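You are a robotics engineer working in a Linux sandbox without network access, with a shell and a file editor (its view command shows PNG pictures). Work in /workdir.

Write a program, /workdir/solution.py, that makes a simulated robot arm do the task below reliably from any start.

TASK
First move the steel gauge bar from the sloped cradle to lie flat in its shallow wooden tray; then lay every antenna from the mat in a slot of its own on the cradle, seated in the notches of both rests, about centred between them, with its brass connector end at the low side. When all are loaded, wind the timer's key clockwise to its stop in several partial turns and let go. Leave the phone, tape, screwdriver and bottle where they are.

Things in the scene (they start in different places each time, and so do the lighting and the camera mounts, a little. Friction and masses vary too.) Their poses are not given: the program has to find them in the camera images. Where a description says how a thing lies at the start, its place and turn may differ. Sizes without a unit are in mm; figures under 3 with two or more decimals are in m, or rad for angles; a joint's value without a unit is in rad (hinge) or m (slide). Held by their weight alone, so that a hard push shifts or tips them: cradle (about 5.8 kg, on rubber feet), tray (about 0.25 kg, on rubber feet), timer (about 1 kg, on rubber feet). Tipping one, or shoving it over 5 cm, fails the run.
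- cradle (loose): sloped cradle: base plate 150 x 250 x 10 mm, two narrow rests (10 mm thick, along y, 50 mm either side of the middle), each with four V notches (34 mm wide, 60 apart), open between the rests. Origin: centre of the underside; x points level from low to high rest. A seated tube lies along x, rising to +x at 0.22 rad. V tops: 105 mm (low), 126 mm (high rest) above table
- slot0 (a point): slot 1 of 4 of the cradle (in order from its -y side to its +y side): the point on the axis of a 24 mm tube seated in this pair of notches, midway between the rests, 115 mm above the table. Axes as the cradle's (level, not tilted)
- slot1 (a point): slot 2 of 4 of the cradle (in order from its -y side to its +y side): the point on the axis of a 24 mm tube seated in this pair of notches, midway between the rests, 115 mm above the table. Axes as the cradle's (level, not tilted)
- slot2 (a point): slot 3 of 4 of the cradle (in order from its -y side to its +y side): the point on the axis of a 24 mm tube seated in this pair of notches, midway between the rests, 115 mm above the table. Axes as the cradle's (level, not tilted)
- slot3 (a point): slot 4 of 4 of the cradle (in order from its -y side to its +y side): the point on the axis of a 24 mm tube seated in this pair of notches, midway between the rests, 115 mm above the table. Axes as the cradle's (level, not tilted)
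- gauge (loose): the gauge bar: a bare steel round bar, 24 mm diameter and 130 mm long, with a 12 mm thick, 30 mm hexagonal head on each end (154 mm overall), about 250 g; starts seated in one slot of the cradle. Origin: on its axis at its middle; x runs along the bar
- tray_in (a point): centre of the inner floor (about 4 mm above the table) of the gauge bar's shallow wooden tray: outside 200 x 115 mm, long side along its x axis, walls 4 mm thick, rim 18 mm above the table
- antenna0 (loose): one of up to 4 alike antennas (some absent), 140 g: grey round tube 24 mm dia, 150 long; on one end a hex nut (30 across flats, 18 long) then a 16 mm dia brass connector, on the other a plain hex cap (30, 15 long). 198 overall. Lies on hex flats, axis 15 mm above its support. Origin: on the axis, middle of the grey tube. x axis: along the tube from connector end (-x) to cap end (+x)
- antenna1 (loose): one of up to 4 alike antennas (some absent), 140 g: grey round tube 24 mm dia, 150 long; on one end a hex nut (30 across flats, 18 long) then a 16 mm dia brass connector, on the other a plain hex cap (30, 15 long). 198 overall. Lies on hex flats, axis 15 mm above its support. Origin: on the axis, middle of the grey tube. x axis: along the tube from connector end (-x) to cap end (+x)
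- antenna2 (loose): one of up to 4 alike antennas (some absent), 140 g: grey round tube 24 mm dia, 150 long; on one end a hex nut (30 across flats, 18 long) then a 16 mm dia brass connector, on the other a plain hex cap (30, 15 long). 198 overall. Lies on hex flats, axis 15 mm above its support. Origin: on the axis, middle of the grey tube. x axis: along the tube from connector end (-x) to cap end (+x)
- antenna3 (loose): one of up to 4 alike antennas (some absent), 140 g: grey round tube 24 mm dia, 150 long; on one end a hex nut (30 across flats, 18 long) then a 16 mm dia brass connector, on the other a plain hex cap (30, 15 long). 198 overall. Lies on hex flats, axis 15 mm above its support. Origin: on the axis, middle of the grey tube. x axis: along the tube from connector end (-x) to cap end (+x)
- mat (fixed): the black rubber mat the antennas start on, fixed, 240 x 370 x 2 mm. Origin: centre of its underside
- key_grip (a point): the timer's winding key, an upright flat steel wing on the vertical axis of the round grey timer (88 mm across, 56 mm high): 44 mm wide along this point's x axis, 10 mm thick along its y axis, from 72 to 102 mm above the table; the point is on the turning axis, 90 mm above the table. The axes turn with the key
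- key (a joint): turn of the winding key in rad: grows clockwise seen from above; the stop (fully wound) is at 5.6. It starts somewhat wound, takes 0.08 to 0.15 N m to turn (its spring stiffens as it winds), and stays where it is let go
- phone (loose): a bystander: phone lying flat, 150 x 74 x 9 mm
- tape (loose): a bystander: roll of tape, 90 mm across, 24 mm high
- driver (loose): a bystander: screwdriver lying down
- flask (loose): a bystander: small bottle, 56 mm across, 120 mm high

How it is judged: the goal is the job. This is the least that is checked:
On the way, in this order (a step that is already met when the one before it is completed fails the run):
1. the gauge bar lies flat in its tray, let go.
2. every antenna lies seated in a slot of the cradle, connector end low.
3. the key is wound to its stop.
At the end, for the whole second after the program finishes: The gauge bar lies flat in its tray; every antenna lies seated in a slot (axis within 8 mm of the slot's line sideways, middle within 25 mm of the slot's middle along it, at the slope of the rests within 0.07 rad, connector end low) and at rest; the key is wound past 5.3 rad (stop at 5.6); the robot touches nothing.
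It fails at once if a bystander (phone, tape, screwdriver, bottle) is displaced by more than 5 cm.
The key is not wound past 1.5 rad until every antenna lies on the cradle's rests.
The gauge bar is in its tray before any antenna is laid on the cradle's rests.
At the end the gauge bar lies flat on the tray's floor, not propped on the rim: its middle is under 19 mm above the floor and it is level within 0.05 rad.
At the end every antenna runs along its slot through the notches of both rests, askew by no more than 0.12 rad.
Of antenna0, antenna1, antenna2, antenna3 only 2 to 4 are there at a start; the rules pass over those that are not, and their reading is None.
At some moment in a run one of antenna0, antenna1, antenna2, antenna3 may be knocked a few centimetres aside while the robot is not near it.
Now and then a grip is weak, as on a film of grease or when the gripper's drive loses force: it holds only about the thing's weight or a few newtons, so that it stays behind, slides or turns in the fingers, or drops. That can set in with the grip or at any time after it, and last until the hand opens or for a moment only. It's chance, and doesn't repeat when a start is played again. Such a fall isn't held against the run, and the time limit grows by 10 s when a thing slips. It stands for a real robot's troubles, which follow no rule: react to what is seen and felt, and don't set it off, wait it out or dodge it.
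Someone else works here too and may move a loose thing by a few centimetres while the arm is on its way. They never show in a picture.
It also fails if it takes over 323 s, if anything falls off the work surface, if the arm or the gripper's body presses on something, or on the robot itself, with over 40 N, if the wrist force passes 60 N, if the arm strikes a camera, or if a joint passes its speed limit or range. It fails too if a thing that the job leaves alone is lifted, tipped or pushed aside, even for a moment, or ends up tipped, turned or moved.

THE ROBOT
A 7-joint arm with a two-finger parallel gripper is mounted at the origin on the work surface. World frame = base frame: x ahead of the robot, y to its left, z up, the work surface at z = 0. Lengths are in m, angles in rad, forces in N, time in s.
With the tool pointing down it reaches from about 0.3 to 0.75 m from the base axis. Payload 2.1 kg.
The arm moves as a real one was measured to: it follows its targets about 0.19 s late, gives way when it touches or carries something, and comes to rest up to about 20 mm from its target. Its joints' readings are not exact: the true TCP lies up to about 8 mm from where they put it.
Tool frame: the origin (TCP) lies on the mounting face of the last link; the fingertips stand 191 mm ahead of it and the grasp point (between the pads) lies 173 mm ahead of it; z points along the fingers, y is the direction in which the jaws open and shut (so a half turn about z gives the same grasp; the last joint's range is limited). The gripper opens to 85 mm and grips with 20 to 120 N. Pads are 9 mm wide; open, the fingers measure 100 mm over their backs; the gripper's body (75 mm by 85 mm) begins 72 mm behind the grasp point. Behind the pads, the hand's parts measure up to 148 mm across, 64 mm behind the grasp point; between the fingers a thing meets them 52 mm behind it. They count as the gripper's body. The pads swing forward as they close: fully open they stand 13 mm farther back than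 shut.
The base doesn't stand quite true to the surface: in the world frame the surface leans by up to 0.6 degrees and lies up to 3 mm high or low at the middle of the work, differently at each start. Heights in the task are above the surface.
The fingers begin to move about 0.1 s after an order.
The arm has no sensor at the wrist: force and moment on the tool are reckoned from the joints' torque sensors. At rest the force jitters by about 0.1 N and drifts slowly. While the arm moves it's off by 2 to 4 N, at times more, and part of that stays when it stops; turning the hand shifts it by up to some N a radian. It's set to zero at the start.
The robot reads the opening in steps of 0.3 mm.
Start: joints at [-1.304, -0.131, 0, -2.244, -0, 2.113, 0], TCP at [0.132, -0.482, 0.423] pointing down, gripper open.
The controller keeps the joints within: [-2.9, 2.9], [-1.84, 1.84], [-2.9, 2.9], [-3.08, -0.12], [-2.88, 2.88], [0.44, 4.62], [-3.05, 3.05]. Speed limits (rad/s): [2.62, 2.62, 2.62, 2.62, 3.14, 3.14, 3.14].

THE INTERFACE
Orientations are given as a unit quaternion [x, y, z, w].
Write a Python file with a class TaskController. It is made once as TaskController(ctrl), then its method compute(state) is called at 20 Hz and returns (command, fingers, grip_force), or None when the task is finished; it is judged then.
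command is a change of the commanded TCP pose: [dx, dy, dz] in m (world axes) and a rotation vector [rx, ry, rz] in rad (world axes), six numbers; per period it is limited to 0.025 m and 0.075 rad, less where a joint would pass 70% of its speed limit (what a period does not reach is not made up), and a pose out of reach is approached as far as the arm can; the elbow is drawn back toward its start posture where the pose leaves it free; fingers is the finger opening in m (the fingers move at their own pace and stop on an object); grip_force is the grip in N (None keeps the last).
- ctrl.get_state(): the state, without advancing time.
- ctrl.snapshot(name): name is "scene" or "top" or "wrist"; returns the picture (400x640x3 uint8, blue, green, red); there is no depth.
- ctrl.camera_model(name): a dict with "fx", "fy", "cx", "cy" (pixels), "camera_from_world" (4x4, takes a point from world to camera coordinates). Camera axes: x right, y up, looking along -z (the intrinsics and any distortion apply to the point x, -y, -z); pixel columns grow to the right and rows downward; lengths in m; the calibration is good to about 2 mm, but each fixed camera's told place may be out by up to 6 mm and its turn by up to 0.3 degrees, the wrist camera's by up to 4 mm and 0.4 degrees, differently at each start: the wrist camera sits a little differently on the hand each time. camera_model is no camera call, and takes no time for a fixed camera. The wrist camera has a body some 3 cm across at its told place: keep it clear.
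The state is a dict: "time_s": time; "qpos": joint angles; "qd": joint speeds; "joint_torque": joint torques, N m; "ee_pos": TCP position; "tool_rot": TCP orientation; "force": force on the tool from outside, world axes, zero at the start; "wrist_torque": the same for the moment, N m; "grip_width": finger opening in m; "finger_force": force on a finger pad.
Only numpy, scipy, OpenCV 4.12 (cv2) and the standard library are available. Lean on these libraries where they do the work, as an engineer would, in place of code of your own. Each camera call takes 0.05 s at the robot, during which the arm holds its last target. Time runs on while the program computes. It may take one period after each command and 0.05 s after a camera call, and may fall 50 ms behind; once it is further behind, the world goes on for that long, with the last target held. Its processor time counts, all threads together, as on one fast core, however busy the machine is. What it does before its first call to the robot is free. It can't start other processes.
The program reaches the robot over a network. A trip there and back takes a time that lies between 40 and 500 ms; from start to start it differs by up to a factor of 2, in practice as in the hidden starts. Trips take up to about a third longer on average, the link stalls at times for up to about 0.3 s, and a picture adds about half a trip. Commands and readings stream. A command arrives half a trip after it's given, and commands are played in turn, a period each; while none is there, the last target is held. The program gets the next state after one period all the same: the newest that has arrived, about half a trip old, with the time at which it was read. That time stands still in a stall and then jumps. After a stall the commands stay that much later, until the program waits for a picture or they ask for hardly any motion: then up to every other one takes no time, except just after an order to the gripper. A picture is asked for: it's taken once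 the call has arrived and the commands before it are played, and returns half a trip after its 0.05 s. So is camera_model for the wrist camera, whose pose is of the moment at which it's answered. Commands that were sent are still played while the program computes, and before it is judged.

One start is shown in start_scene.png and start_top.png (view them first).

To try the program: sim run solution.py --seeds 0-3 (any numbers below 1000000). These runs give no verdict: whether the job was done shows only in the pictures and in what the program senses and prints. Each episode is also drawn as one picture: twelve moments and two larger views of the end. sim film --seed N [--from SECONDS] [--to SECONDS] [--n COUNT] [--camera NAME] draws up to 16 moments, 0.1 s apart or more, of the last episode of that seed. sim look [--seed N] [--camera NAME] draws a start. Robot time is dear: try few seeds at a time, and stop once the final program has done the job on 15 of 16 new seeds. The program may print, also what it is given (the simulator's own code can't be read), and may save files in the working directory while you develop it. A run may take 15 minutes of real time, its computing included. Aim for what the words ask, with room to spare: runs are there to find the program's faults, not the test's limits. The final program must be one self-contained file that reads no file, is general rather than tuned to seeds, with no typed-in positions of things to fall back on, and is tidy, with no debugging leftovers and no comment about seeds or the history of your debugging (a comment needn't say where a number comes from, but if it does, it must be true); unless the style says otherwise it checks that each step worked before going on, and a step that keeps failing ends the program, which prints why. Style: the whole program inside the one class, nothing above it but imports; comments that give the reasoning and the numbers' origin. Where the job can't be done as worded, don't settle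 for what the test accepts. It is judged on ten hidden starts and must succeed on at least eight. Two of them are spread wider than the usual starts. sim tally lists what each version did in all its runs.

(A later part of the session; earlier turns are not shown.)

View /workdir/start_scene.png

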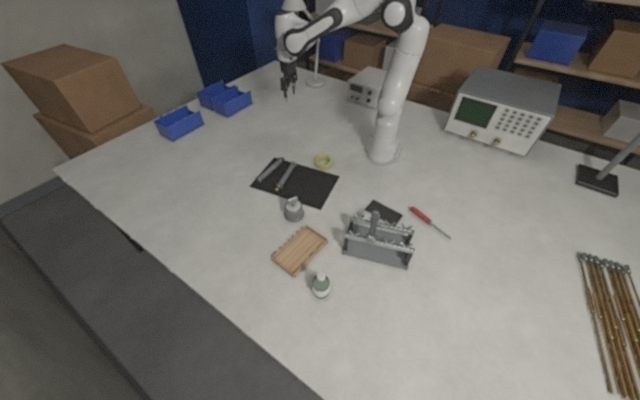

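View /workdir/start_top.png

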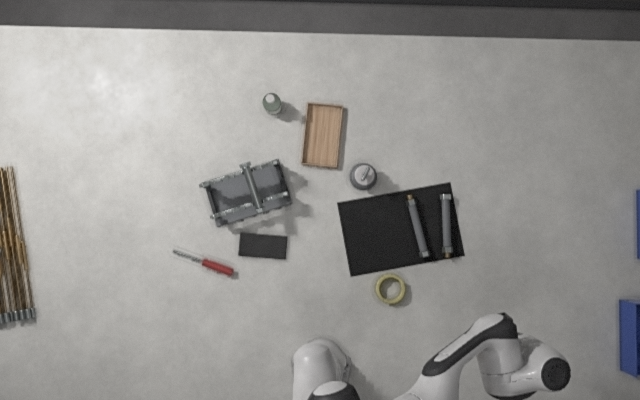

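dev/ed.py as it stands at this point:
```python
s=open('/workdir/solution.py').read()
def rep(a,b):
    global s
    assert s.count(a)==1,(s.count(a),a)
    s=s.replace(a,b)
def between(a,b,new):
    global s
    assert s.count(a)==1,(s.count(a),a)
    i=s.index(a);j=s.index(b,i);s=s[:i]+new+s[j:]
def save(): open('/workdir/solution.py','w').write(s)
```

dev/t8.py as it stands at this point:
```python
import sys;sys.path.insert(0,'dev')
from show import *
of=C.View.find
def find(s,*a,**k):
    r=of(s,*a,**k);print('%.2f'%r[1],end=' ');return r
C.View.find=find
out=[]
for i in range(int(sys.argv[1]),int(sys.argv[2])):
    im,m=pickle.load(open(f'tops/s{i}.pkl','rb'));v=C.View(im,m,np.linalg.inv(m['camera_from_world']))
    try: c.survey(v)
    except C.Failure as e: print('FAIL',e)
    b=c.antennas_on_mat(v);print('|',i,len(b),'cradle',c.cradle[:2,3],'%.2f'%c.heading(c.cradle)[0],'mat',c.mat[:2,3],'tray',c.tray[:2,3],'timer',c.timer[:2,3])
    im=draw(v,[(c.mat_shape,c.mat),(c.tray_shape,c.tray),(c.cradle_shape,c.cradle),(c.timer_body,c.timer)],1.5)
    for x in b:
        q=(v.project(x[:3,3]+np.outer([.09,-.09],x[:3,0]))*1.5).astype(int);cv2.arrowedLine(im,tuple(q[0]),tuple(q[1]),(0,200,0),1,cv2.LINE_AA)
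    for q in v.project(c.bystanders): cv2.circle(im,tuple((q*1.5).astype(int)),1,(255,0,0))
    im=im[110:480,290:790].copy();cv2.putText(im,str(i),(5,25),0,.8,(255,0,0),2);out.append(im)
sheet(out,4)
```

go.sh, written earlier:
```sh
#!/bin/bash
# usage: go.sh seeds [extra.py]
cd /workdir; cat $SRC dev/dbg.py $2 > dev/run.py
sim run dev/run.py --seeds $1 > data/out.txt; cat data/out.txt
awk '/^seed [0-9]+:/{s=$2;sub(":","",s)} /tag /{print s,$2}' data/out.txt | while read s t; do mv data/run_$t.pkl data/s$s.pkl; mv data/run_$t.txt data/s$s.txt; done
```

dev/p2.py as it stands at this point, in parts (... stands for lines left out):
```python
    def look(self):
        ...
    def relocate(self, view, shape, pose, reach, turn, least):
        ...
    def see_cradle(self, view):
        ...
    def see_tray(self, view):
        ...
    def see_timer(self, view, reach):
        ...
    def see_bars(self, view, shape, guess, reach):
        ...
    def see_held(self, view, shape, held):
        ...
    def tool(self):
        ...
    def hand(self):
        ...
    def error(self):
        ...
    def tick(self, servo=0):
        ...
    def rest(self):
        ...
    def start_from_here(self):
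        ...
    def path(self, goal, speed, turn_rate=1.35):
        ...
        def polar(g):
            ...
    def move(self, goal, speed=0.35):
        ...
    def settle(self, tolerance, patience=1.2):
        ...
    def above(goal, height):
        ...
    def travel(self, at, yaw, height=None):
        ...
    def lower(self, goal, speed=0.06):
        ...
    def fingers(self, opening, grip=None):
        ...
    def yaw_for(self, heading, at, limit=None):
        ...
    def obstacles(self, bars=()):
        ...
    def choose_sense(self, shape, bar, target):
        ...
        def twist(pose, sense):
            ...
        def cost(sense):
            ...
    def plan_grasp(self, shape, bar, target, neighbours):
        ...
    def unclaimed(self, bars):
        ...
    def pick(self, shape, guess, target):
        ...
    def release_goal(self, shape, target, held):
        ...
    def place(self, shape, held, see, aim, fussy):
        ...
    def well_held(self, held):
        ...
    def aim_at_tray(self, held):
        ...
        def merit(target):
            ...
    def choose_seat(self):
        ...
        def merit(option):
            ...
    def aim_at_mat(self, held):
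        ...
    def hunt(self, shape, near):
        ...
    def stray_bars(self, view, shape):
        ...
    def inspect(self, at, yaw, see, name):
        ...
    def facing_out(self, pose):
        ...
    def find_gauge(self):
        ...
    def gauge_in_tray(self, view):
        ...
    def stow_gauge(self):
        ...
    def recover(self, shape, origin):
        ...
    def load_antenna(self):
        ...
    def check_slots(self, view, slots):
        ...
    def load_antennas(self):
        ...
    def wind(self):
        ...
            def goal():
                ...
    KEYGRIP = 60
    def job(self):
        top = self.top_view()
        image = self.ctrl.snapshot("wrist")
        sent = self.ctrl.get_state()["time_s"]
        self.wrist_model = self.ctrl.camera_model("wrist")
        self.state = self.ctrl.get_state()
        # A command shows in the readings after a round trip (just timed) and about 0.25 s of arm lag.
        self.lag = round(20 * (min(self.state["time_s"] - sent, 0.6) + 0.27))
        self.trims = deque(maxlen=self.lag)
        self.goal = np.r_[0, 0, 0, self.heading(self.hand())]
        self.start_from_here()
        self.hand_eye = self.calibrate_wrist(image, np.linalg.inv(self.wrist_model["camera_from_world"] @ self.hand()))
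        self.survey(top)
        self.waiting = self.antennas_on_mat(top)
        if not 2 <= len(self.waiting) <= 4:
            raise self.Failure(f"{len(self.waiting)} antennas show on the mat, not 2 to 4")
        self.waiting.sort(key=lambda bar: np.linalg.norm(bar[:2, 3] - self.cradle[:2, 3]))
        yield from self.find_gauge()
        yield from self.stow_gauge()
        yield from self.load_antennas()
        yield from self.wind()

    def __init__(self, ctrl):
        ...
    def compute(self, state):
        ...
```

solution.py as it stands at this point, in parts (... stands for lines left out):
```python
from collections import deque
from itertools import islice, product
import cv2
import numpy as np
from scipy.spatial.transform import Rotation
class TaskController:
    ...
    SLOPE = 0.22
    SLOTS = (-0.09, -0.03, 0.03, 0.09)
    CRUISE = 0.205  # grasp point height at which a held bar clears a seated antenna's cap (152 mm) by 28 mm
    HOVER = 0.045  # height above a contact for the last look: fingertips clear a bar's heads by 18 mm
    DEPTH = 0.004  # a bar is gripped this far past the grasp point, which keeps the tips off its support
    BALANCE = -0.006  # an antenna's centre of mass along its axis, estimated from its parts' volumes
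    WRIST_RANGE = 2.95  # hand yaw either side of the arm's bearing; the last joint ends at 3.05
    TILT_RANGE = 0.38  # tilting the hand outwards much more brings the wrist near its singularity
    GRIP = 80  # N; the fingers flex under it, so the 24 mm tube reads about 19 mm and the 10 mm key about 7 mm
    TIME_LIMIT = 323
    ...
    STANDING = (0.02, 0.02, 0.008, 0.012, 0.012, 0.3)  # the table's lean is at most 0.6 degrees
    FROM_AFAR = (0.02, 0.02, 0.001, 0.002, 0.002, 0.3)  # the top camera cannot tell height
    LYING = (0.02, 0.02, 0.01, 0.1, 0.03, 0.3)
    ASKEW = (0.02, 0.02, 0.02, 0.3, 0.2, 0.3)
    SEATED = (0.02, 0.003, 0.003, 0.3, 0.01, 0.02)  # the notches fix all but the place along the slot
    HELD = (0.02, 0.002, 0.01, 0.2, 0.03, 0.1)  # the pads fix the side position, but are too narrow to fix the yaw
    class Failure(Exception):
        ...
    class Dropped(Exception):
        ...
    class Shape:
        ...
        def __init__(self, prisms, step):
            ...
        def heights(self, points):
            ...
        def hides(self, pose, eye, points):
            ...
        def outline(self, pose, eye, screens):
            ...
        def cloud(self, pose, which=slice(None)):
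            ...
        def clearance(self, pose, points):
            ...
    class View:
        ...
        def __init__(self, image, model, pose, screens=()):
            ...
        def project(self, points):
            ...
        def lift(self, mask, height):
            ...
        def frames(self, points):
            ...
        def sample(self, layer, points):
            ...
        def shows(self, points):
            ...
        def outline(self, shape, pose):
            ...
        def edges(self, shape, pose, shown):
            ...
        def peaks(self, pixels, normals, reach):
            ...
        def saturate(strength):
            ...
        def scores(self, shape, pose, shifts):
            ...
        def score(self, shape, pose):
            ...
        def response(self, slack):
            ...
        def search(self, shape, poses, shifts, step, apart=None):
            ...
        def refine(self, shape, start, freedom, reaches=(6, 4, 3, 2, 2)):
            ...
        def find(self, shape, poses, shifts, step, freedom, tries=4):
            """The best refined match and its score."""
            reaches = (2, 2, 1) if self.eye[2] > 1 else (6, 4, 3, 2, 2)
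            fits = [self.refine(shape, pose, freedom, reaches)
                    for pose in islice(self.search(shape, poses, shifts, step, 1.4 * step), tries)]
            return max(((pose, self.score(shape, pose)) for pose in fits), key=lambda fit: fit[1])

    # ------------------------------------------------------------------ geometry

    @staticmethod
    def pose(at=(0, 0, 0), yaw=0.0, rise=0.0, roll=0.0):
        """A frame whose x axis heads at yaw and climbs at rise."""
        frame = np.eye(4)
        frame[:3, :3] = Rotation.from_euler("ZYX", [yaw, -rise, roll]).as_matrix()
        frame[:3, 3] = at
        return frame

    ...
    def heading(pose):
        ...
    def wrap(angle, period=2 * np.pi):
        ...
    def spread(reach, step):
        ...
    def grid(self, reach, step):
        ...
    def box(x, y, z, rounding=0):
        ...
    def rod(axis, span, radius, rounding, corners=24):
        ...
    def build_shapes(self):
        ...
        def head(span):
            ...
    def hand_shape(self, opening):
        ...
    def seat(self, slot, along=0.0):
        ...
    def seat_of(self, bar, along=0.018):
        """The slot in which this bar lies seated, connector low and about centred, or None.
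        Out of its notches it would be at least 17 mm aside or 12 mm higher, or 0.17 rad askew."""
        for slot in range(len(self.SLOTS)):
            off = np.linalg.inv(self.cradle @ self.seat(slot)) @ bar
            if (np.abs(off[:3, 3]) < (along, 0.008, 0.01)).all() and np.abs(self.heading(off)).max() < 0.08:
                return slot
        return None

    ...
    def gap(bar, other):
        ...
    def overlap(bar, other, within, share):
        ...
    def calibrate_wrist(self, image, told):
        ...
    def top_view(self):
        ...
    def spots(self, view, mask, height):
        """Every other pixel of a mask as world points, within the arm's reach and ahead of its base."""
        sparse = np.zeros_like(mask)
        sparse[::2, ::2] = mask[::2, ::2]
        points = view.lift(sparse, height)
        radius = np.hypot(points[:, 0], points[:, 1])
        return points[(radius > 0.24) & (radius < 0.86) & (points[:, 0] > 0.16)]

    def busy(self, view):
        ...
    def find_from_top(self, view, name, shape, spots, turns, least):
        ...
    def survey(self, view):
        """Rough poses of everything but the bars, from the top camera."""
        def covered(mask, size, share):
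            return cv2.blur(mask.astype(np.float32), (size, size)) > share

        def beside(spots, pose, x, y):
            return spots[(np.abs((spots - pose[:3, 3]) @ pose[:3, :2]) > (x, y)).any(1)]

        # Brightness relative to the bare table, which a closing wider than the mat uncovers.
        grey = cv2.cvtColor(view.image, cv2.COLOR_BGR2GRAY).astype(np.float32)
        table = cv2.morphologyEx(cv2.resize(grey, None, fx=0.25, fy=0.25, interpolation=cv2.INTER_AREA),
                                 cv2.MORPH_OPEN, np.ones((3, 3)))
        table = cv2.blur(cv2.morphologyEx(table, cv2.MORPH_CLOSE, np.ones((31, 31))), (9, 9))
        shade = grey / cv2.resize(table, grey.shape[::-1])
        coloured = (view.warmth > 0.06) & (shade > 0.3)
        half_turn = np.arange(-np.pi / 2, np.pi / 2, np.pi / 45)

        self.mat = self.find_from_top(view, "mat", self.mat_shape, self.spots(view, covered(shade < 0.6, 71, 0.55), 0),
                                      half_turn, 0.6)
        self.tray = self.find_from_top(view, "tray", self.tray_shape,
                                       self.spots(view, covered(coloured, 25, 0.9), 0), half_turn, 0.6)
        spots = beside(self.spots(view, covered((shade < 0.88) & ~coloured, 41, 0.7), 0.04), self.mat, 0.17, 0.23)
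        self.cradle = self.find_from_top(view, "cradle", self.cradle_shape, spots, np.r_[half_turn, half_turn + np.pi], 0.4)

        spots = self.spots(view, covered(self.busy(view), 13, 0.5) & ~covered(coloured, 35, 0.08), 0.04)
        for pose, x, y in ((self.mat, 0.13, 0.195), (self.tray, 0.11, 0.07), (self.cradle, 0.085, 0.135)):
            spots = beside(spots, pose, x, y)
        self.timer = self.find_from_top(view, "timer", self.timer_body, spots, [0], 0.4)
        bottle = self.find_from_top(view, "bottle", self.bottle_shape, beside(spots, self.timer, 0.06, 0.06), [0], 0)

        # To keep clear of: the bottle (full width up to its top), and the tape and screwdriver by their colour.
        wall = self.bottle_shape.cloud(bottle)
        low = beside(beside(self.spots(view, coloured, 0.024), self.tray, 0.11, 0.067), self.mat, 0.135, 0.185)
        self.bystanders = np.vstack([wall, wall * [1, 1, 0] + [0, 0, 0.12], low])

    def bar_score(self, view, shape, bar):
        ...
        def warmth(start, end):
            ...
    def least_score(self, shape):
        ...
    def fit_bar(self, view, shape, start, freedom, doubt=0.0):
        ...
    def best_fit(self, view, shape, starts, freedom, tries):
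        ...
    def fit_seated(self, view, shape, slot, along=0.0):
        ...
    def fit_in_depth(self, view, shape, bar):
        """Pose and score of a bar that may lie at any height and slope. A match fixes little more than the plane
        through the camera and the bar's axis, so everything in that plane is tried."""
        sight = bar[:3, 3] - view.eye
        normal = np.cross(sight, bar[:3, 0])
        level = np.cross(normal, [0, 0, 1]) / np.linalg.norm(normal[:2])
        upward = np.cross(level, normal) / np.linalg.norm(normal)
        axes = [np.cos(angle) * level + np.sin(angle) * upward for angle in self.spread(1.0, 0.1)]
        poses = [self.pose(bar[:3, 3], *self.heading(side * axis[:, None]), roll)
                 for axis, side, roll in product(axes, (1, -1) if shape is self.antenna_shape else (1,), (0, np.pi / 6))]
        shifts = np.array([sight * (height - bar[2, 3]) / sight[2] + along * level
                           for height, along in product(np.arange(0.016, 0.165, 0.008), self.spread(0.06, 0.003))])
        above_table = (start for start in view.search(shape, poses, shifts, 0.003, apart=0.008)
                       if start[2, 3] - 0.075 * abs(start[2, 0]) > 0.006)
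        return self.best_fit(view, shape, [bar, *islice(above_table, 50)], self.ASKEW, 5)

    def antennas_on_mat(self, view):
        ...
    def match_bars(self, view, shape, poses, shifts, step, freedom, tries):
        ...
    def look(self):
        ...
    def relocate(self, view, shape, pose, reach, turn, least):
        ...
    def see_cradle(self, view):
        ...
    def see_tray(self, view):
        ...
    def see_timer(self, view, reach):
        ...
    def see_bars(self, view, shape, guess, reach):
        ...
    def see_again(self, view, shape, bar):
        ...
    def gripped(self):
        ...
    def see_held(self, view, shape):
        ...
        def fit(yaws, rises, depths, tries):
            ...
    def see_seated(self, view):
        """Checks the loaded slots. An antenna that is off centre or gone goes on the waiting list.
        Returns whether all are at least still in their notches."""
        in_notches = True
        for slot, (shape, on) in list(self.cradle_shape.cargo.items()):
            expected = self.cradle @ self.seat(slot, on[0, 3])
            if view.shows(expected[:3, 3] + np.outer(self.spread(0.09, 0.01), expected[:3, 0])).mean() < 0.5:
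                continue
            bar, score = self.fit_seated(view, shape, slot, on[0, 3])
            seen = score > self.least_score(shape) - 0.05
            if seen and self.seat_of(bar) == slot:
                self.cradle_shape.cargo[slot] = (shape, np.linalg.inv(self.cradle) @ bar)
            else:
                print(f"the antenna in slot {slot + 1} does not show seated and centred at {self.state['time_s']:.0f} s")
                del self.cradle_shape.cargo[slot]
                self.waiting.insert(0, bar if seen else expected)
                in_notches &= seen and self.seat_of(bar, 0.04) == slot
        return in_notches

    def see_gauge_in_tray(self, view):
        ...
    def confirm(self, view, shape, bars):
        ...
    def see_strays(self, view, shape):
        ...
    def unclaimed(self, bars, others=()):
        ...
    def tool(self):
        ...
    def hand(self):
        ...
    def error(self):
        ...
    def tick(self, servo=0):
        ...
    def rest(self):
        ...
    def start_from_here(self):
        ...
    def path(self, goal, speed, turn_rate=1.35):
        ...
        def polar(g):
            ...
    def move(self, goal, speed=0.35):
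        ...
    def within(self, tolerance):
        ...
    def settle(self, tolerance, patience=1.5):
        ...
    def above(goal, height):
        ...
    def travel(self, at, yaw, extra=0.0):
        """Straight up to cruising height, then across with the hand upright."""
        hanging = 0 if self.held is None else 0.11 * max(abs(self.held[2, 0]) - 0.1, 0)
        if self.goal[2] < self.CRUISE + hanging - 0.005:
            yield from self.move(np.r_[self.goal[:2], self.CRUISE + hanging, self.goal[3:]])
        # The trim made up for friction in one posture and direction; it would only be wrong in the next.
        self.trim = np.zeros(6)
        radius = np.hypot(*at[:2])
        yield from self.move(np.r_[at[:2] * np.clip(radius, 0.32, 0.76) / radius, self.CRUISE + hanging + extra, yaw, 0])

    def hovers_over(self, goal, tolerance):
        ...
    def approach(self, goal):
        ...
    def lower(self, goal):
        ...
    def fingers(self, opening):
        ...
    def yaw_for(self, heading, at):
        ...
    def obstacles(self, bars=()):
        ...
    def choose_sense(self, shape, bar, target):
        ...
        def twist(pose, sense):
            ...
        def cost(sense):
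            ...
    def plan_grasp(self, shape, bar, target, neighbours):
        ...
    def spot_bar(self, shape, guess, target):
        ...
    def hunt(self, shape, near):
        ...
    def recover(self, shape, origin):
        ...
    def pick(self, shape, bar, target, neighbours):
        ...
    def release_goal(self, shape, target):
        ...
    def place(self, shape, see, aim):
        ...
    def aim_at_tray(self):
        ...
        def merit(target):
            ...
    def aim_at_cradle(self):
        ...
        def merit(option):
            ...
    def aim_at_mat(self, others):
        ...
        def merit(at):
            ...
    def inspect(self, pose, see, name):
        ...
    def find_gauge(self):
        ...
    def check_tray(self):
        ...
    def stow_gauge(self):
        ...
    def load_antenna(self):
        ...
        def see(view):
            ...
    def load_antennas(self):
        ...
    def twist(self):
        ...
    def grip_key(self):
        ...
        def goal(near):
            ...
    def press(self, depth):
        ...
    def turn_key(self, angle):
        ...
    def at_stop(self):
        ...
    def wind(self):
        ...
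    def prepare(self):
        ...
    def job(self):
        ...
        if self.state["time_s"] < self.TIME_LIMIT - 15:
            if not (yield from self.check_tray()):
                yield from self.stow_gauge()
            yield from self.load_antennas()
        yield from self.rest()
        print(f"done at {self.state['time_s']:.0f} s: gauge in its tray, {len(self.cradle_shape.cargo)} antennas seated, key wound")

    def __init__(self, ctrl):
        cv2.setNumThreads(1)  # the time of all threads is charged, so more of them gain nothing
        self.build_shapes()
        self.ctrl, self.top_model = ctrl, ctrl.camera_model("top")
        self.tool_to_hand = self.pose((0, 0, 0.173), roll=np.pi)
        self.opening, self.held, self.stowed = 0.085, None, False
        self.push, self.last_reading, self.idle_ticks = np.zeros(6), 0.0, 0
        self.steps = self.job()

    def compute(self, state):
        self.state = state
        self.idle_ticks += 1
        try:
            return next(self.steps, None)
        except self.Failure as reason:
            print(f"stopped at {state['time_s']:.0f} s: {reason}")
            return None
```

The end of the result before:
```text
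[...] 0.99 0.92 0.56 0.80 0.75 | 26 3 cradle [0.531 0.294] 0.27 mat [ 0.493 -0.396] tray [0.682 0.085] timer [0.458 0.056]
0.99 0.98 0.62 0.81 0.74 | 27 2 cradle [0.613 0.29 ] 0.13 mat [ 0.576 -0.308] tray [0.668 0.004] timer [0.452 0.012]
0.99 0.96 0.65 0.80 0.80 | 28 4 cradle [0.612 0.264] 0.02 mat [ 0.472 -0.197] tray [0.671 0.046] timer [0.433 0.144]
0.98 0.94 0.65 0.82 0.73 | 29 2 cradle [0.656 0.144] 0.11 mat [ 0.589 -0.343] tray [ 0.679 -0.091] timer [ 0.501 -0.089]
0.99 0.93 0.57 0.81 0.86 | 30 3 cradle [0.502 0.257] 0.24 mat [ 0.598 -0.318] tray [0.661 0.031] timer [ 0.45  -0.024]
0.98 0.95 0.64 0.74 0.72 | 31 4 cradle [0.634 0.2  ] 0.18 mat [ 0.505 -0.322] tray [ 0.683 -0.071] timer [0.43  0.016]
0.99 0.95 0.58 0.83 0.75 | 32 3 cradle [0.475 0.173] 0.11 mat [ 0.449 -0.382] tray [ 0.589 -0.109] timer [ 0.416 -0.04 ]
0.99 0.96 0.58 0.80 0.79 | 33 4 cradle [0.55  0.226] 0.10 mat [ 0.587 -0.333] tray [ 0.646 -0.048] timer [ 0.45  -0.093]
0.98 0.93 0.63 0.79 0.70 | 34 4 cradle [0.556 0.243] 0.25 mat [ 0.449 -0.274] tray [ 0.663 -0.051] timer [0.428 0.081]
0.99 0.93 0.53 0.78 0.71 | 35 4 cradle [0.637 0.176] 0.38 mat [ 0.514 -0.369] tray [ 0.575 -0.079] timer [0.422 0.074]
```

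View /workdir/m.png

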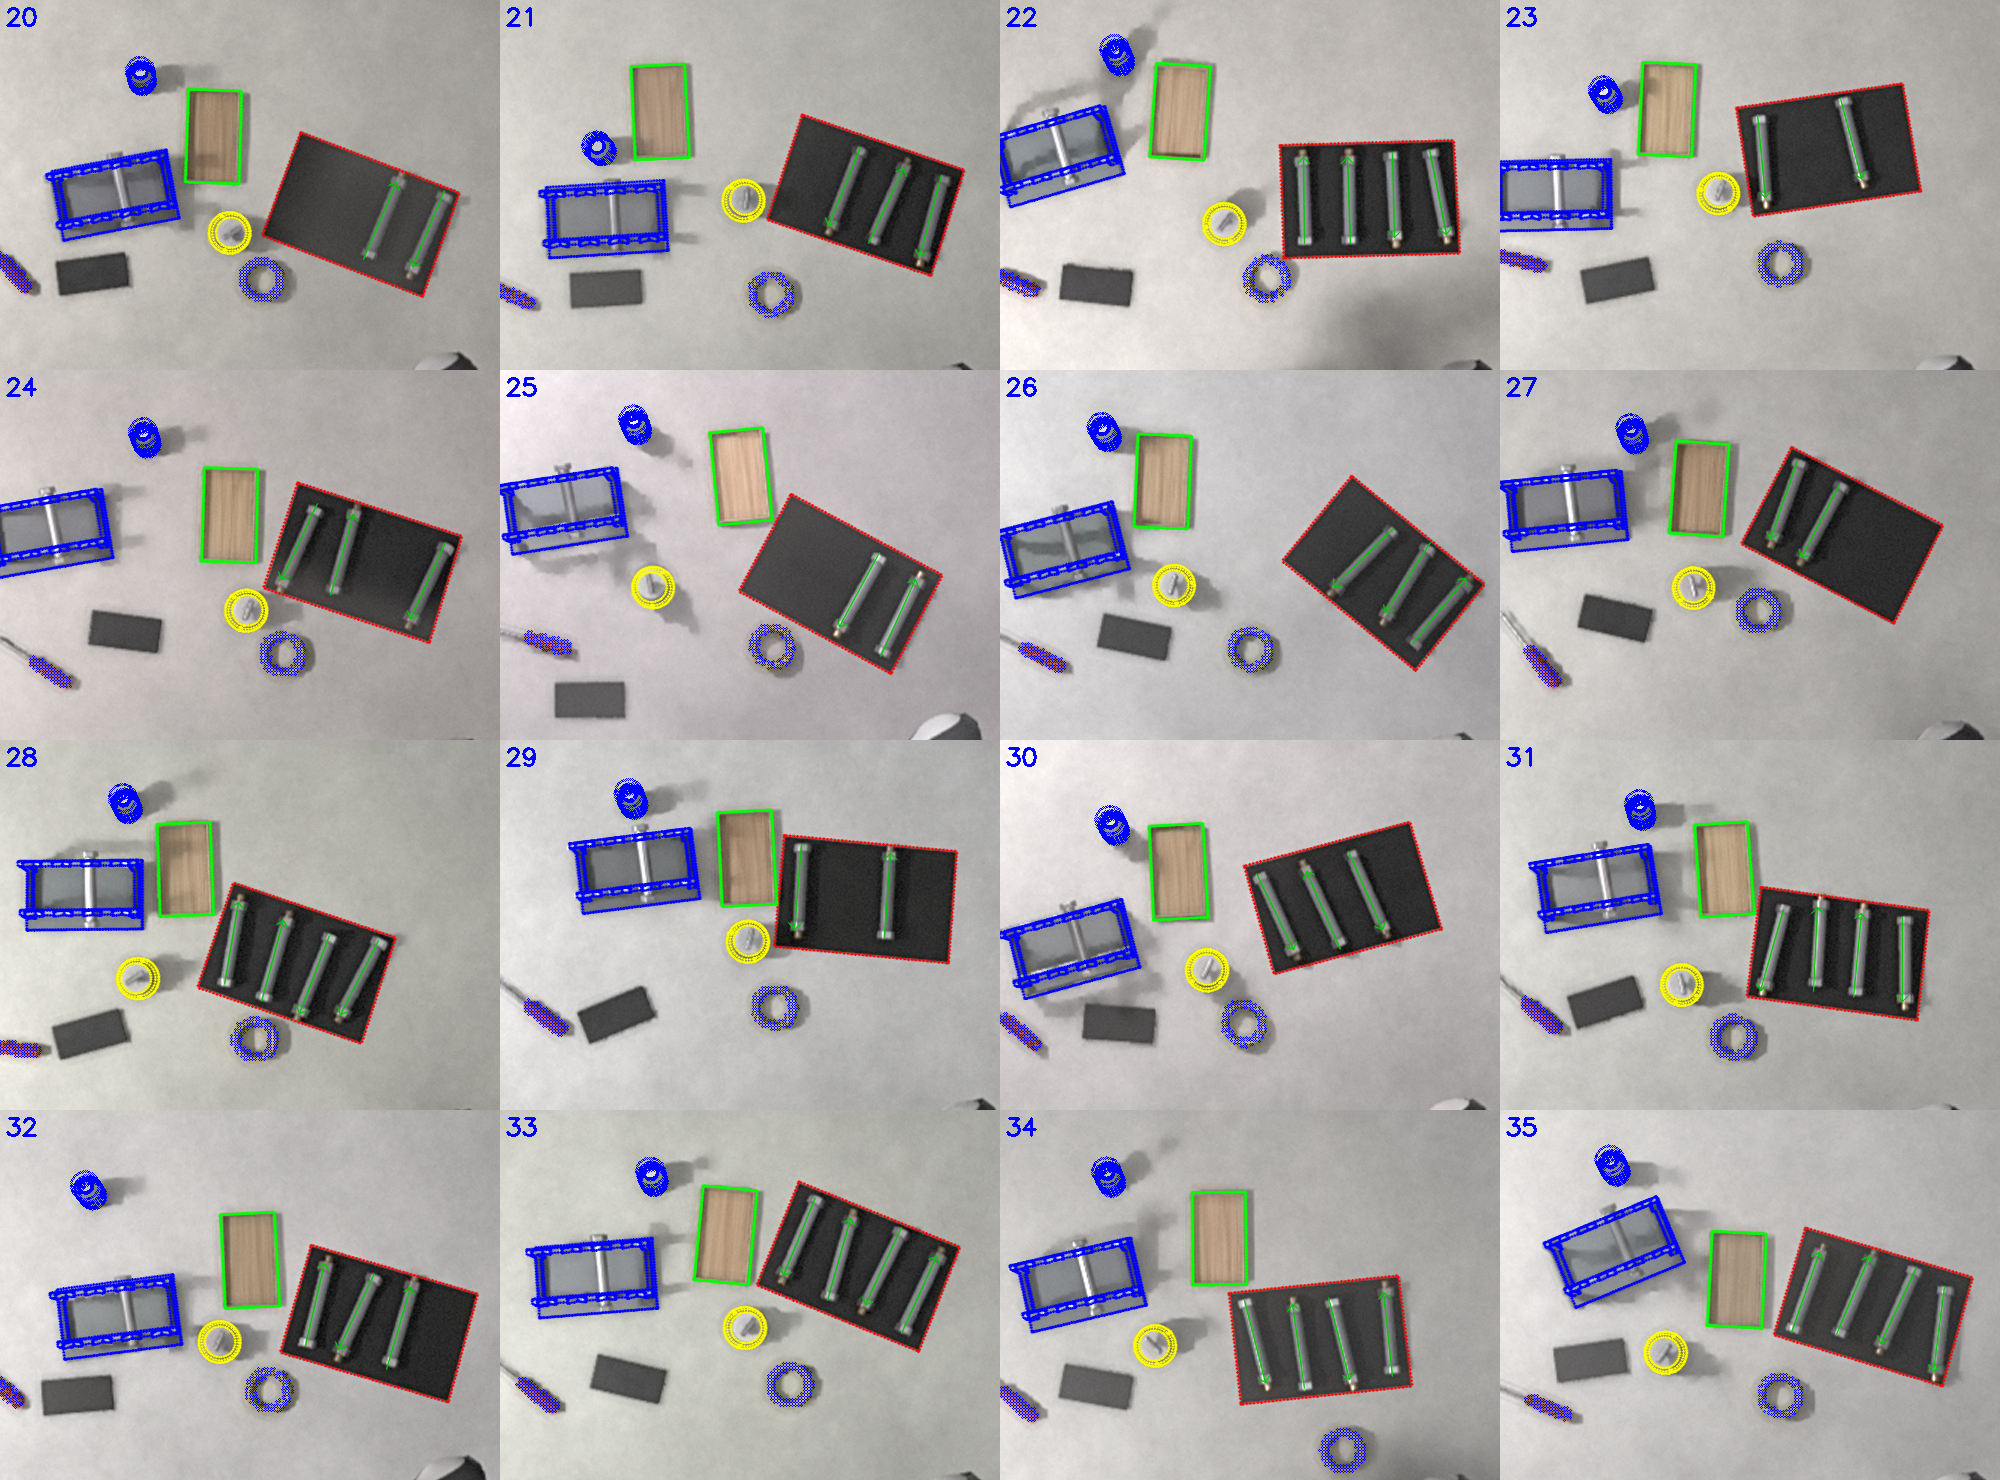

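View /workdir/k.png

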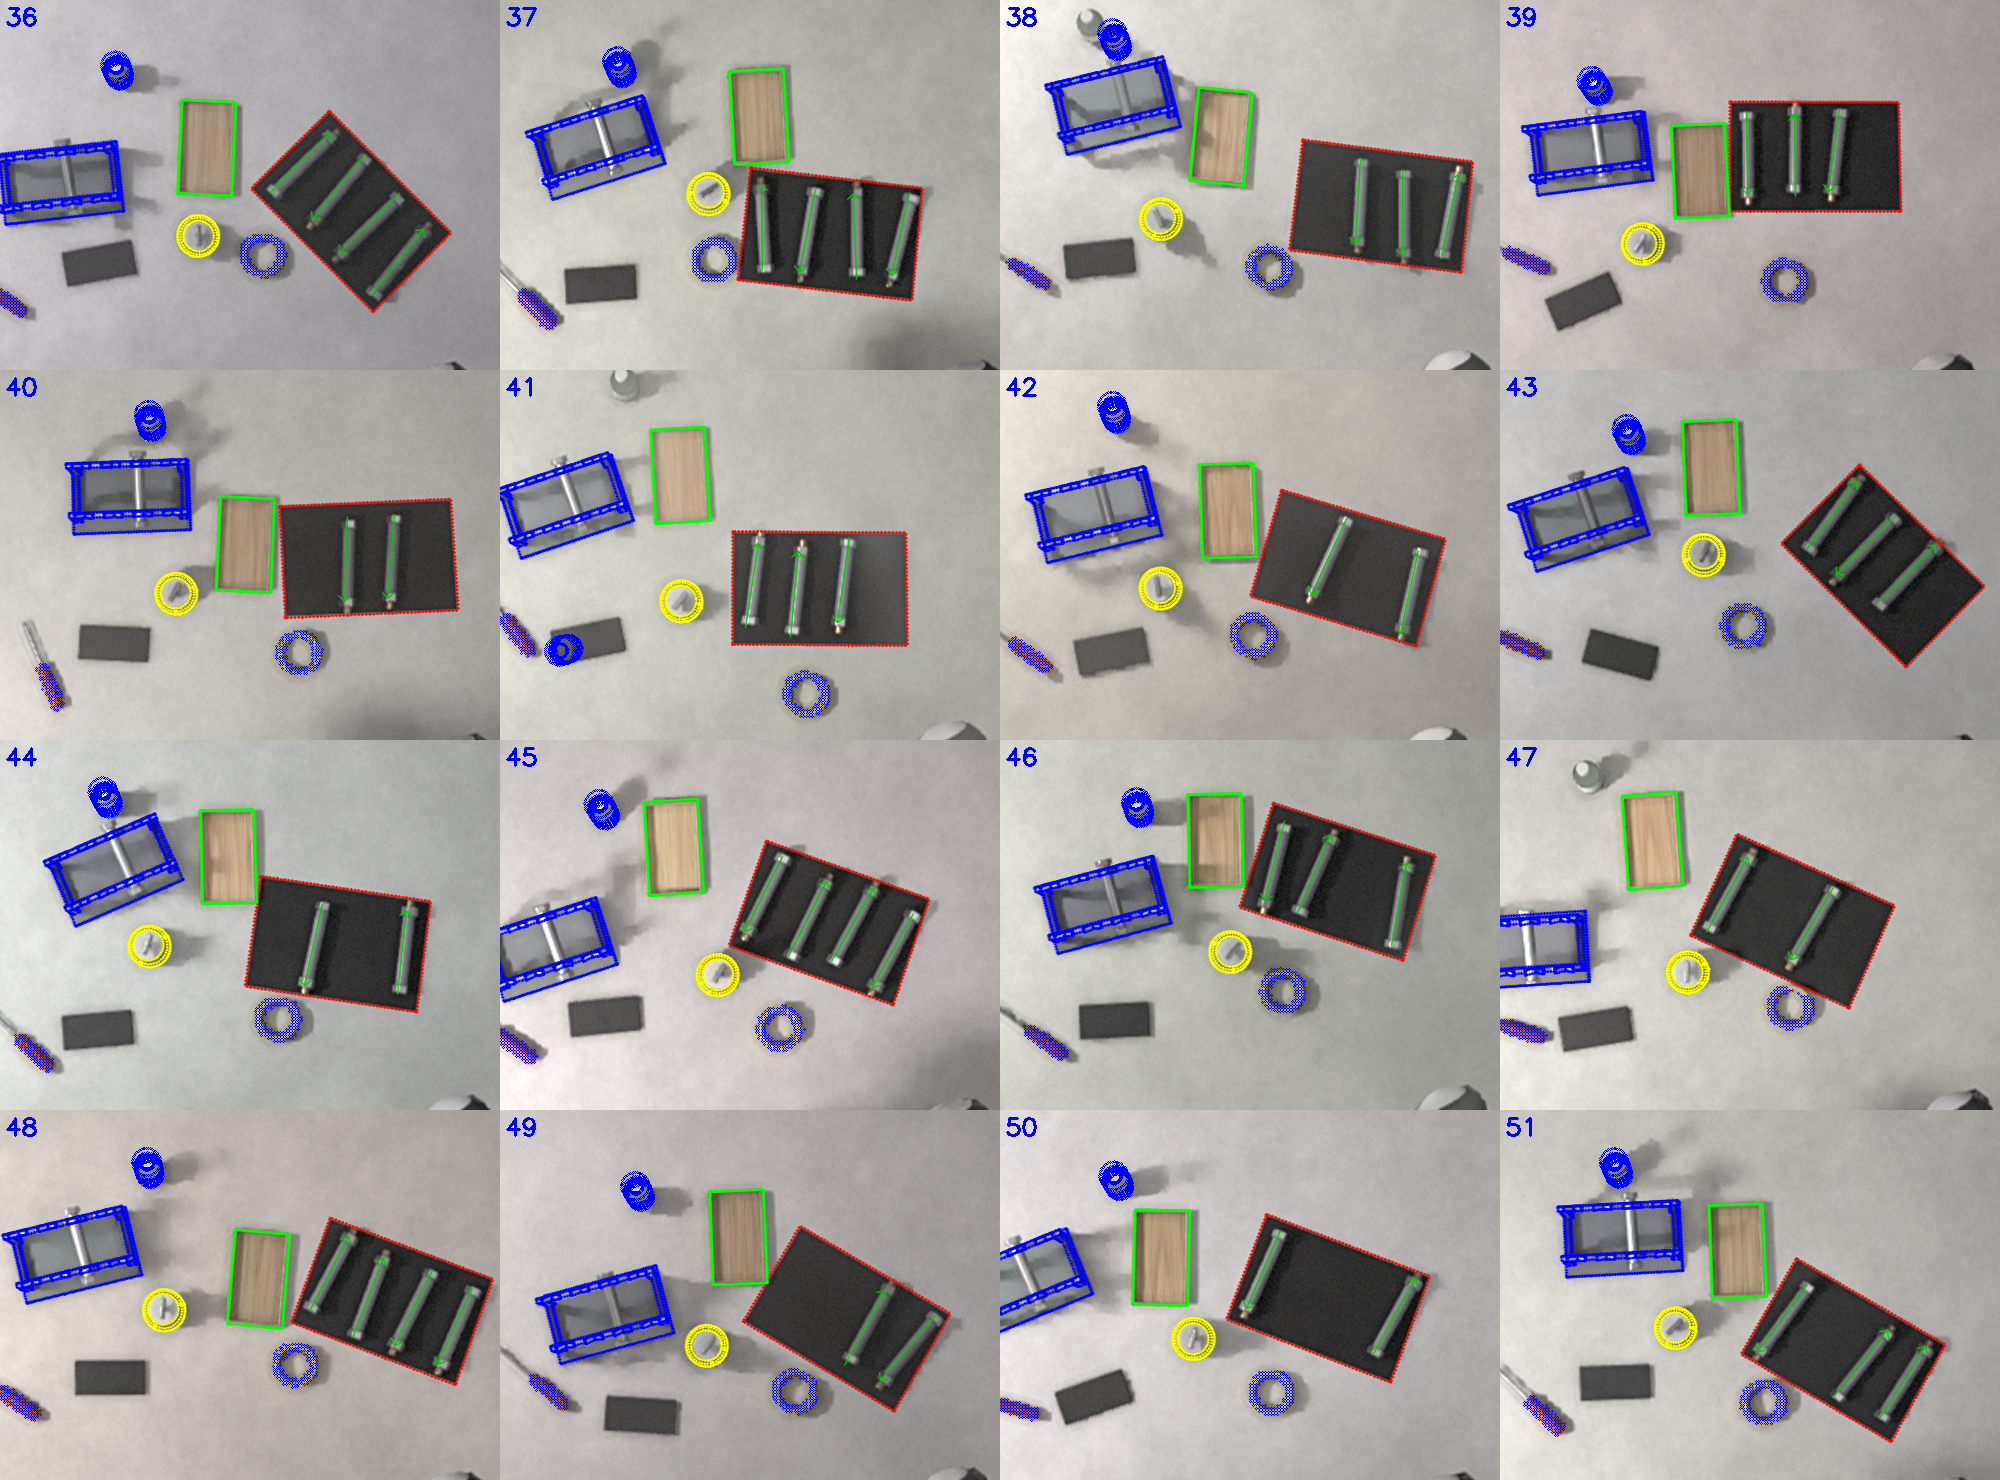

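```bash
cd /workdir; export OPENBLAS_NUM_THREADS=1; PYTHONPATH=dev python3 - <<'E'
from ed import *
import ed
rep('''"""Every other pixel of a mask as world points, within the arm's reach and ahead of its base."""''',
    '''"""Every other pixel of a mask as world points, ahead of the base and up to 0.2 m beyond the arm's reach."""''')
rep("(radius < 0.86)","(radius < 0.95)")
rep('''        self.cradle = self.find_from_top(view, "cradle", self.cradle_shape, spots, np.r_[half_turn, half_turn + np.pi], 0.4)
''','''        full_turn = np.r_[half_turn, half_turn + np.pi]
        self.cradle = self.find_from_top(view, "cradle", self.cradle_shape, spots, full_turn, 0.3)
''')
rep("Out of its notches it would be at least 17 mm aside or 12 mm higher, or 0.17 rad askew.",
    "Riding on a V's rim it would be 17 mm aside and 12 mm higher, or with one end there 0.17 rad askew.")
rep("                    in_notches &=","                    in_notches &=") if False else None
i=ed.s.index("    def __init__(self, ctrl):");tail=ed.s[i:];ed.s=ed.s[:i].rstrip()+"\n"
tail=tail.replace('''        self.opening, self.held, self.stowed = 0.085, None, False
        self.push, self.last_reading, self.idle_ticks = np.zeros(6), 0.0, 0
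''','''        self.opening, self.held = 0.085, None  # the fingers' order, and a held bar's pose in the hand frame
        self.stowed, self.slot, self.cradle_in_order = False, None, True
        self.push, self.last_reading, self.idle_ticks = np.zeros(6), 0.0, 0
''')
rep("    # ------------------------------------------------------------------ geometry\n",tail.rstrip()+"\n\n    # ------------------------------------------------------------------ geometry\n")
save()
E
awk 'length>120{print FILENAME":"NR": "$0}' solution.py; python3 dev/t8.py 36 52 | cut -c1-40; python3 dev/t8.py 20 36 | cut -c1-40
```

```text
solution.py:186:             return np.array([(merit * np.clip(1.6 - 0.6 * np.abs(offset), 0, 1)).max(1).mean() for merit, offset in found])
solution.py:195:                 strength, sector = (255 * self.saturate(size)).astype(np.uint8), (angle * (8 / np.pi)).astype(np.uint8) % 8
solution.py:391:         pads = self.Shape([self.box((-4.5, 4.5), (side * half, side * (half + 1.5)), (-5, 35)) for side in (-1, 1)], 0.0005)
solution.py:523:                  for axis, side, roll in product(axes, (1, -1) if shape is self.antenna_shape else (1,), (0, np.pi / 6))]
solution.py:568:             if score > max(self.least_score(shape), fits[0][1] - 0.3) and not any(self.overlap(bar, other, 0.02, 0.3) for other in bars):
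solution.py:578:         return self.View(image, self.wrist_model, hand @ self.hand_eye, [(self.hand_shape(self.state["grip_width"]), hand)])
solution.py:590:         found, score = max(rough, view.find(shape, poses, shifts, 0.002, self.STANDING, tries=6), key=lambda fit: fit[1])
solution.py:621:         shifts = np.array(list(product(self.spread(0.012, 0.004), self.spread(0.012, 0.004), self.spread(0.005, 0.005))))
solution.py:665:                 print(f"the antenna in slot {slot + 1} does not show seated and centred at {self.state['time_s']:.0f} s")
solution.py:693:             on_mat = (np.abs(np.linalg.inv(self.mat) @ bar)[:3, 3] < (0.06, 0.165, 0.036)).all() and abs(bar[2, 0]) < 0.08
solution.py:722:         known = [self.cradle @ on for _, on in self.cradle_shape.cargo.values()] + [self.gauge] * self.stowed + list(others)
solution.py:833:         yield from self.move(np.r_[at[:2] * np.clip(radius, 0.32, 0.76) / radius, self.CRUISE + hanging + extra, yaw, 0])
solution.py:873:             if abs(self.state["grip_width"] - opening) < 0.002 or (pressing and len(widths) == 3 and np.ptp(widths) < 0.0004):
solution.py:919:         for shift, opening in product((0, -0.012, 0.012, -0.024, 0.024, -0.04, 0.04, -0.055, 0.055), (0.046, 0.038, 0.031)):
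solution.py:944:         for count, at in enumerate((near, near, self.cradle[:3, 3], self.tray[:3, 3], self.mat[:3, 3], self.timer[:3, 3])):
solution.py:1314:         self.waiting = sorted(self.antennas_on_mat(top), key=lambda bar: np.linalg.norm(bar[:2, 3] - self.cradle[:2, 3]))
solution.py:1330:         print(f"done at {self.state['time_s']:.0f} s: gauge in its tray, {len(self.cradle_shape.cargo)} antennas seated, key wound")
0.99 0.94 0.54 0.87 0.78 | 36 4 cradle [
0.97 0.96 0.57 0.78 0.73 | 37 4 cradle [
0.99 0.93 0.58 0.77 0.79 | 38 3 cradle [
0.94 0.93 0.63 0.83 0.78 | 39 3 cradle [
0.98 0.94 0.61 0.82 0.68 | 40 2 cradle [
0.98 0.93 0.56 0.78 0.64 | 41 3 cradle [
0.99 0.95 0.56 0.76 0.83 | 42 2 cradle [
0.99 0.97 0.59 0.85 0.86 | 43 3 cradle [
0.98 0.95 0.61 0.80 0.73 | 44 2 cradle [
0.98 0.97 0.62 0.77 0.76 | 45 4 cradle [
0.98 0.96 0.61 0.81 0.82 | 46 3 cradle [
0.99 0.98 0.60 0.80 0.68 | 47 2 cradle [
0.99 0.89 0.63 0.78 0.80 | 48 4 cradle [
0.98 0.94 0.57 0.83 0.78 | 49 2 cradle [
0.99 0.97 0.57 0.82 0.79 | 50 2 cradle [
0.99 0.96 0.63 0.80 0.66 | 51 3 cradle [
0.98 0.95 0.56 0.78 0.82 | 20 2 cradle [
0.99 0.91 0.48 0.79 0.71 | 21 3 cradle [
0.99 0.96 0.62 0.79 0.71 | 22 4 cradle [
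0.99 0.98 0.61 0.83 0.82 | 23 2 cradle [
0.98 0.93 0.63 0.81 0.80 | 24 3 cradle [
0.99 0.94 0.57 0.77 0.85 | 25 2 cradle [
0.99 0.92 0.56 0.82 0.75 | 26 3 cradle [
0.99 0.98 0.62 0.81 0.74 | 27 2 cradle [
0.99 0.96 0.64 0.80 0.80 | 28 4 cradle [
0.98 0.94 0.65 0.82 0.73 | 29 2 cradle [
0.99 0.93 0.57 0.81 0.86 | 30 3 cradle [
0.98 0.95 0.64 0.74 0.72 | 31 4 cradle [
0.99 0.95 0.58 0.83 0.75 | 32 3 cradle [
0.99 0.96 0.58 0.80 0.79 | 33 4 cradle [
0.98 0.93 0.63 0.79 0.70 | 34 4 cradle [
0.99 0.93 0.53 0.78 0.71 | 35 4 cradle [
```

```bash
cd /workdir; export OPENBLAS_NUM_THREADS=1; PYTHONPATH=dev python3 - <<'E'
from ed import *
rep('''            return np.array([(merit * np.clip(1.6 - 0.6 * np.abs(offset), 0, 1)).max(1).mean() for merit, offset in found])''',
'''            return np.array([(merit * np.clip(1.6 - 0.6 * np.abs(offset), 0, 1)).max(1).mean()
                             for merit, offset in found])''')
rep('''                strength, sector = (255 * self.saturate(size)).astype(np.uint8), (angle * (8 / np.pi)).astype(np.uint8) % 8''',
'''                strength = (255 * self.saturate(size)).astype(np.uint8)
                sector = (angle * (8 / np.pi)).astype(np.uint8) % 8''')
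rep('''        pads = self.Shape([self.box((-4.5, 4.5), (side * half, side * (half + 1.5)), (-5, 35)) for side in (-1, 1)], 0.0005)''',
'''        pads = self.Shape([self.box((-4.5, 4.5), (side * half, side * (half + 1.5)), (-5, 35))
                           for side in (-1, 1)], 0.0005)''')
rep('''        poses = [self.pose(bar[:3, 3], *self.heading(side * axis[:, None]), roll)
                 for axis, side, roll in product(axes, (1, -1) if shape is self.antenna_shape else (1,), (0, np.pi / 6))]''',
'''        sides = (1, -1) if shape is self.antenna_shape else (1,)
        poses = [self.pose(bar[:3, 3], *self.heading(side * axis[:, None]), roll)
                 for axis, side, roll in product(axes, sides, (0, np.pi / 6))]''')
rep('''            if score > max(self.least_score(shape), fits[0][1] - 0.3) and not any(self.overlap(bar, other, 0.02, 0.3) for other in bars):''',
'''            distinct = not any(self.overlap(bar, other, 0.02, 0.3) for other in bars)
            if distinct and score > max(self.least_score(shape), fits[0][1] - 0.3):''')
rep('''        return self.View(image, self.wrist_model, hand @ self.hand_eye, [(self.hand_shape(self.state["grip_width"]), hand)])''',
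'''        screen = self.hand_shape(self.state["grip_width"]), hand
        return self.View(image, self.wrist_model, hand @ self.hand_eye, [screen])''')
rep('''        found, score = max(rough, view.find(shape, poses, shifts, 0.002, self.STANDING, tries=6), key=lambda fit: fit[1])''',
'''        fine = view.find(shape, poses, shifts, 0.002, self.STANDING, tries=6)
        found, score = max(rough, fine, key=lambda fit: fit[1])''')
rep('''        shifts = np.array(list(product(self.spread(0.012, 0.004), self.spread(0.012, 0.004), self.spread(0.005, 0.005))))''',
'''        shifts = np.vstack([self.grid(0.012, 0.004) + [0, 0, z] for z in self.spread(0.005, 0.005)])''')
rep('''            on_mat = (np.abs(np.linalg.inv(self.mat) @ bar)[:3, 3] < (0.06, 0.165, 0.036)).all() and abs(bar[2, 0]) < 0.08''',
'''            relative = np.abs(np.linalg.inv(self.mat) @ bar)
            on_mat = (relative[:3, 3] < (0.06, 0.165, 0.036)).all() and relative[2, 0] < 0.08''')
rep('''        known = [self.cradle @ on for _, on in self.cradle_shape.cargo.values()] + [self.gauge] * self.stowed + list(others)''',
'''        seated = [self.cradle @ on for _, on in self.cradle_shape.cargo.values()]
        known = seated + [self.gauge] * self.stowed + list(others)''')
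rep('''        radius = np.hypot(*at[:2])
        yield from self.move(np.r_[at[:2] * np.clip(radius, 0.32, 0.76) / radius, self.CRUISE + hanging + extra, yaw, 0])''',
'''        radius = np.hypot(*at[:2])
        in_reach = at[:2] * np.clip(radius, 0.32, 0.76) / radius
        yield from self.move(np.r_[in_reach, self.CRUISE + hanging + extra, yaw, 0])''')
rep('''            if abs(self.state["grip_width"] - opening) < 0.002 or (pressing and len(widths) == 3 and np.ptp(widths) < 0.0004):''',
'''            still = len(widths) == 3 and np.ptp(widths) < 0.0004
            if abs(self.state["grip_width"] - opening) < 0.002 or (pressing and still):''')
rep('''        for shift, opening in product((0, -0.012, 0.012, -0.024, 0.024, -0.04, 0.04, -0.055, 0.055), (0.046, 0.038, 0.031)):''',
'''        shifts = (0, -0.012, 0.012, -0.024, 0.024, -0.04, 0.04, -0.055, 0.055)
        for shift, opening in product(shifts, (0.046, 0.038, 0.031)):''')
rep('''        for count, at in enumerate((near, near, self.cradle[:3, 3], self.tray[:3, 3], self.mat[:3, 3], self.timer[:3, 3])):''',
'''        elsewhere = [pose[:3, 3] for pose in (self.cradle, self.tray, self.mat, self.timer)]
        for count, at in enumerate([near, near] + elsewhere):''')
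rep('''        self.waiting = sorted(self.antennas_on_mat(top), key=lambda bar: np.linalg.norm(bar[:2, 3] - self.cradle[:2, 3]))''',
'''        self.waiting = self.antennas_on_mat(top)
        self.waiting.sort(key=lambda bar: np.linalg.norm(bar[:2, 3] - self.cradle[:2, 3]))''')
rep('''        print(f"done at {self.state['time_s']:.0f} s: gauge in its tray, {len(self.cradle_shape.cargo)} antennas seated, key wound")''',
'''        self.report(f"done: gauge in its tray, {len(self.cradle_shape.cargo)} antennas seated, key wound")''')
rep('''            print(f"stopped at {state['time_s']:.0f} s: {reason}")
            return None
''','''            self.report(f"stopped: {reason}")
            return None

    def report(self, event):
        print(f"{self.state['time_s']:3.0f} s  {event}")
''')
import ed,re
ed.s=ed.s.replace(""" at {self.state['time_s']:.0f} s""","")
ed.s=re.sub(r'print\((f?)"(?!\{self\.state)',lambda m:'self.report(%s"'%m.group(1),ed.s)
ed.s=re.sub(r'self\.report\(f("[^{"]*")\)',r'self.report(\1)',ed.s)
save()
E
grep -n "report(\|print(" solution.py;  awk 'length>120' solution.py; python3 -m pyflakes solution.py 2>&1 | head; dev/go.sh 35,37,39,29
```

```text
274:            self.report(f"stopped: {reason}")
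277:    def report(self, event):
278:        print(f"{self.state['time_s']:3.0f} s  {event}")
675:                self.report(f"the antenna in slot {slot + 1} does not show seated and centred")
757:            self.report("a bar slipped from the fingers")
993:            self.report("something keeps the fingers from getting round the bar")
998:            self.report(f"no sound grip on the tube: {1000 * width:.0f} mm at {self.state['finger_force']:.0f} N")
1005:                self.report("the grip lost its force: putting the bar back")
1178:                self.report("the antenna sits awry in the fingers or has no clear slot: laying it on the mat for now")
1231:        self.report("no sound grip on the key")
1302:                    self.report("the fingers slipped on the key")
1308:                self.report(f"the key is at its stop after {turned:.1f} rad")
1347:        self.report(f"done: gauge in its tray, {len(self.cradle_shape.cargo)} antennas seated, key wound")
seed 35: ran (192.61 s, 19.02 s of it while the program computed)
  peaks (forces smoothed over 0.04 s; joint_speed as a share of its limit): {'wrist_N': 31.13, 'joint_speed': 0.46}; upsets: ['tray was moved 22 mm at 3.0 s']
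  printed:
     58 s  the grip lost its force: putting the bar back
    185 s  the key is at its stop after 5.8 rad
    191 s  done: gauge in its tray, 4 antennas seated, key wound
    tag 1fcaeb35 cpu 23.2
seed 37: ran (179.36 s, 17.85 s of it while the program computed)
  peaks (forces smoothed over 0.04 s; joint_speed as a share of its limit): {'wrist_N': 23.8, 'joint_speed': 0.45}
  printed:
    172 s  the key is at its stop after 5.5 rad
    178 s  done: gauge in its tray, 4 antennas seated, key wound
    tag e76438ba cpu 21.3
seed 39: ran (138.73 s, 13.28 s of it while the program computed)
  peaks (forces smoothed over 0.04 s; joint_speed as a share of its limit): {'wrist_N': 31.81, 'joint_speed': 0.43}
  printed:
    132 s  the key is at its stop after 5.4 rad
    137 s  done: gauge in its tray, 3 antennas seated, key wound
    tag 7036a31a cpu 16.3
seed 29: stopped at 100.33 s: the force at the wrist passed 60 N (100.33 s, 15.95 s of it while the program computed)
  peaks (forces smoothed over 0.04 s; joint_speed as a share of its limit): {'wrist_N': 60.21, 'joint_speed': 0.47}; upsets: ['antenna2 knocked at 24.1 s']
  printed:
     62 s  something keeps the fingers from getting round the bar
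seed 29 drawn, picture: /workdir/pics/film_70_29.png
seed 35 drawn, picture: /workdir/pics/film_70_35.png
seed 37 drawn, picture: /workdir/pics/film_70_37.png
seed 39 drawn, picture: /workdir/pics/film_70_39.png
4 run
```

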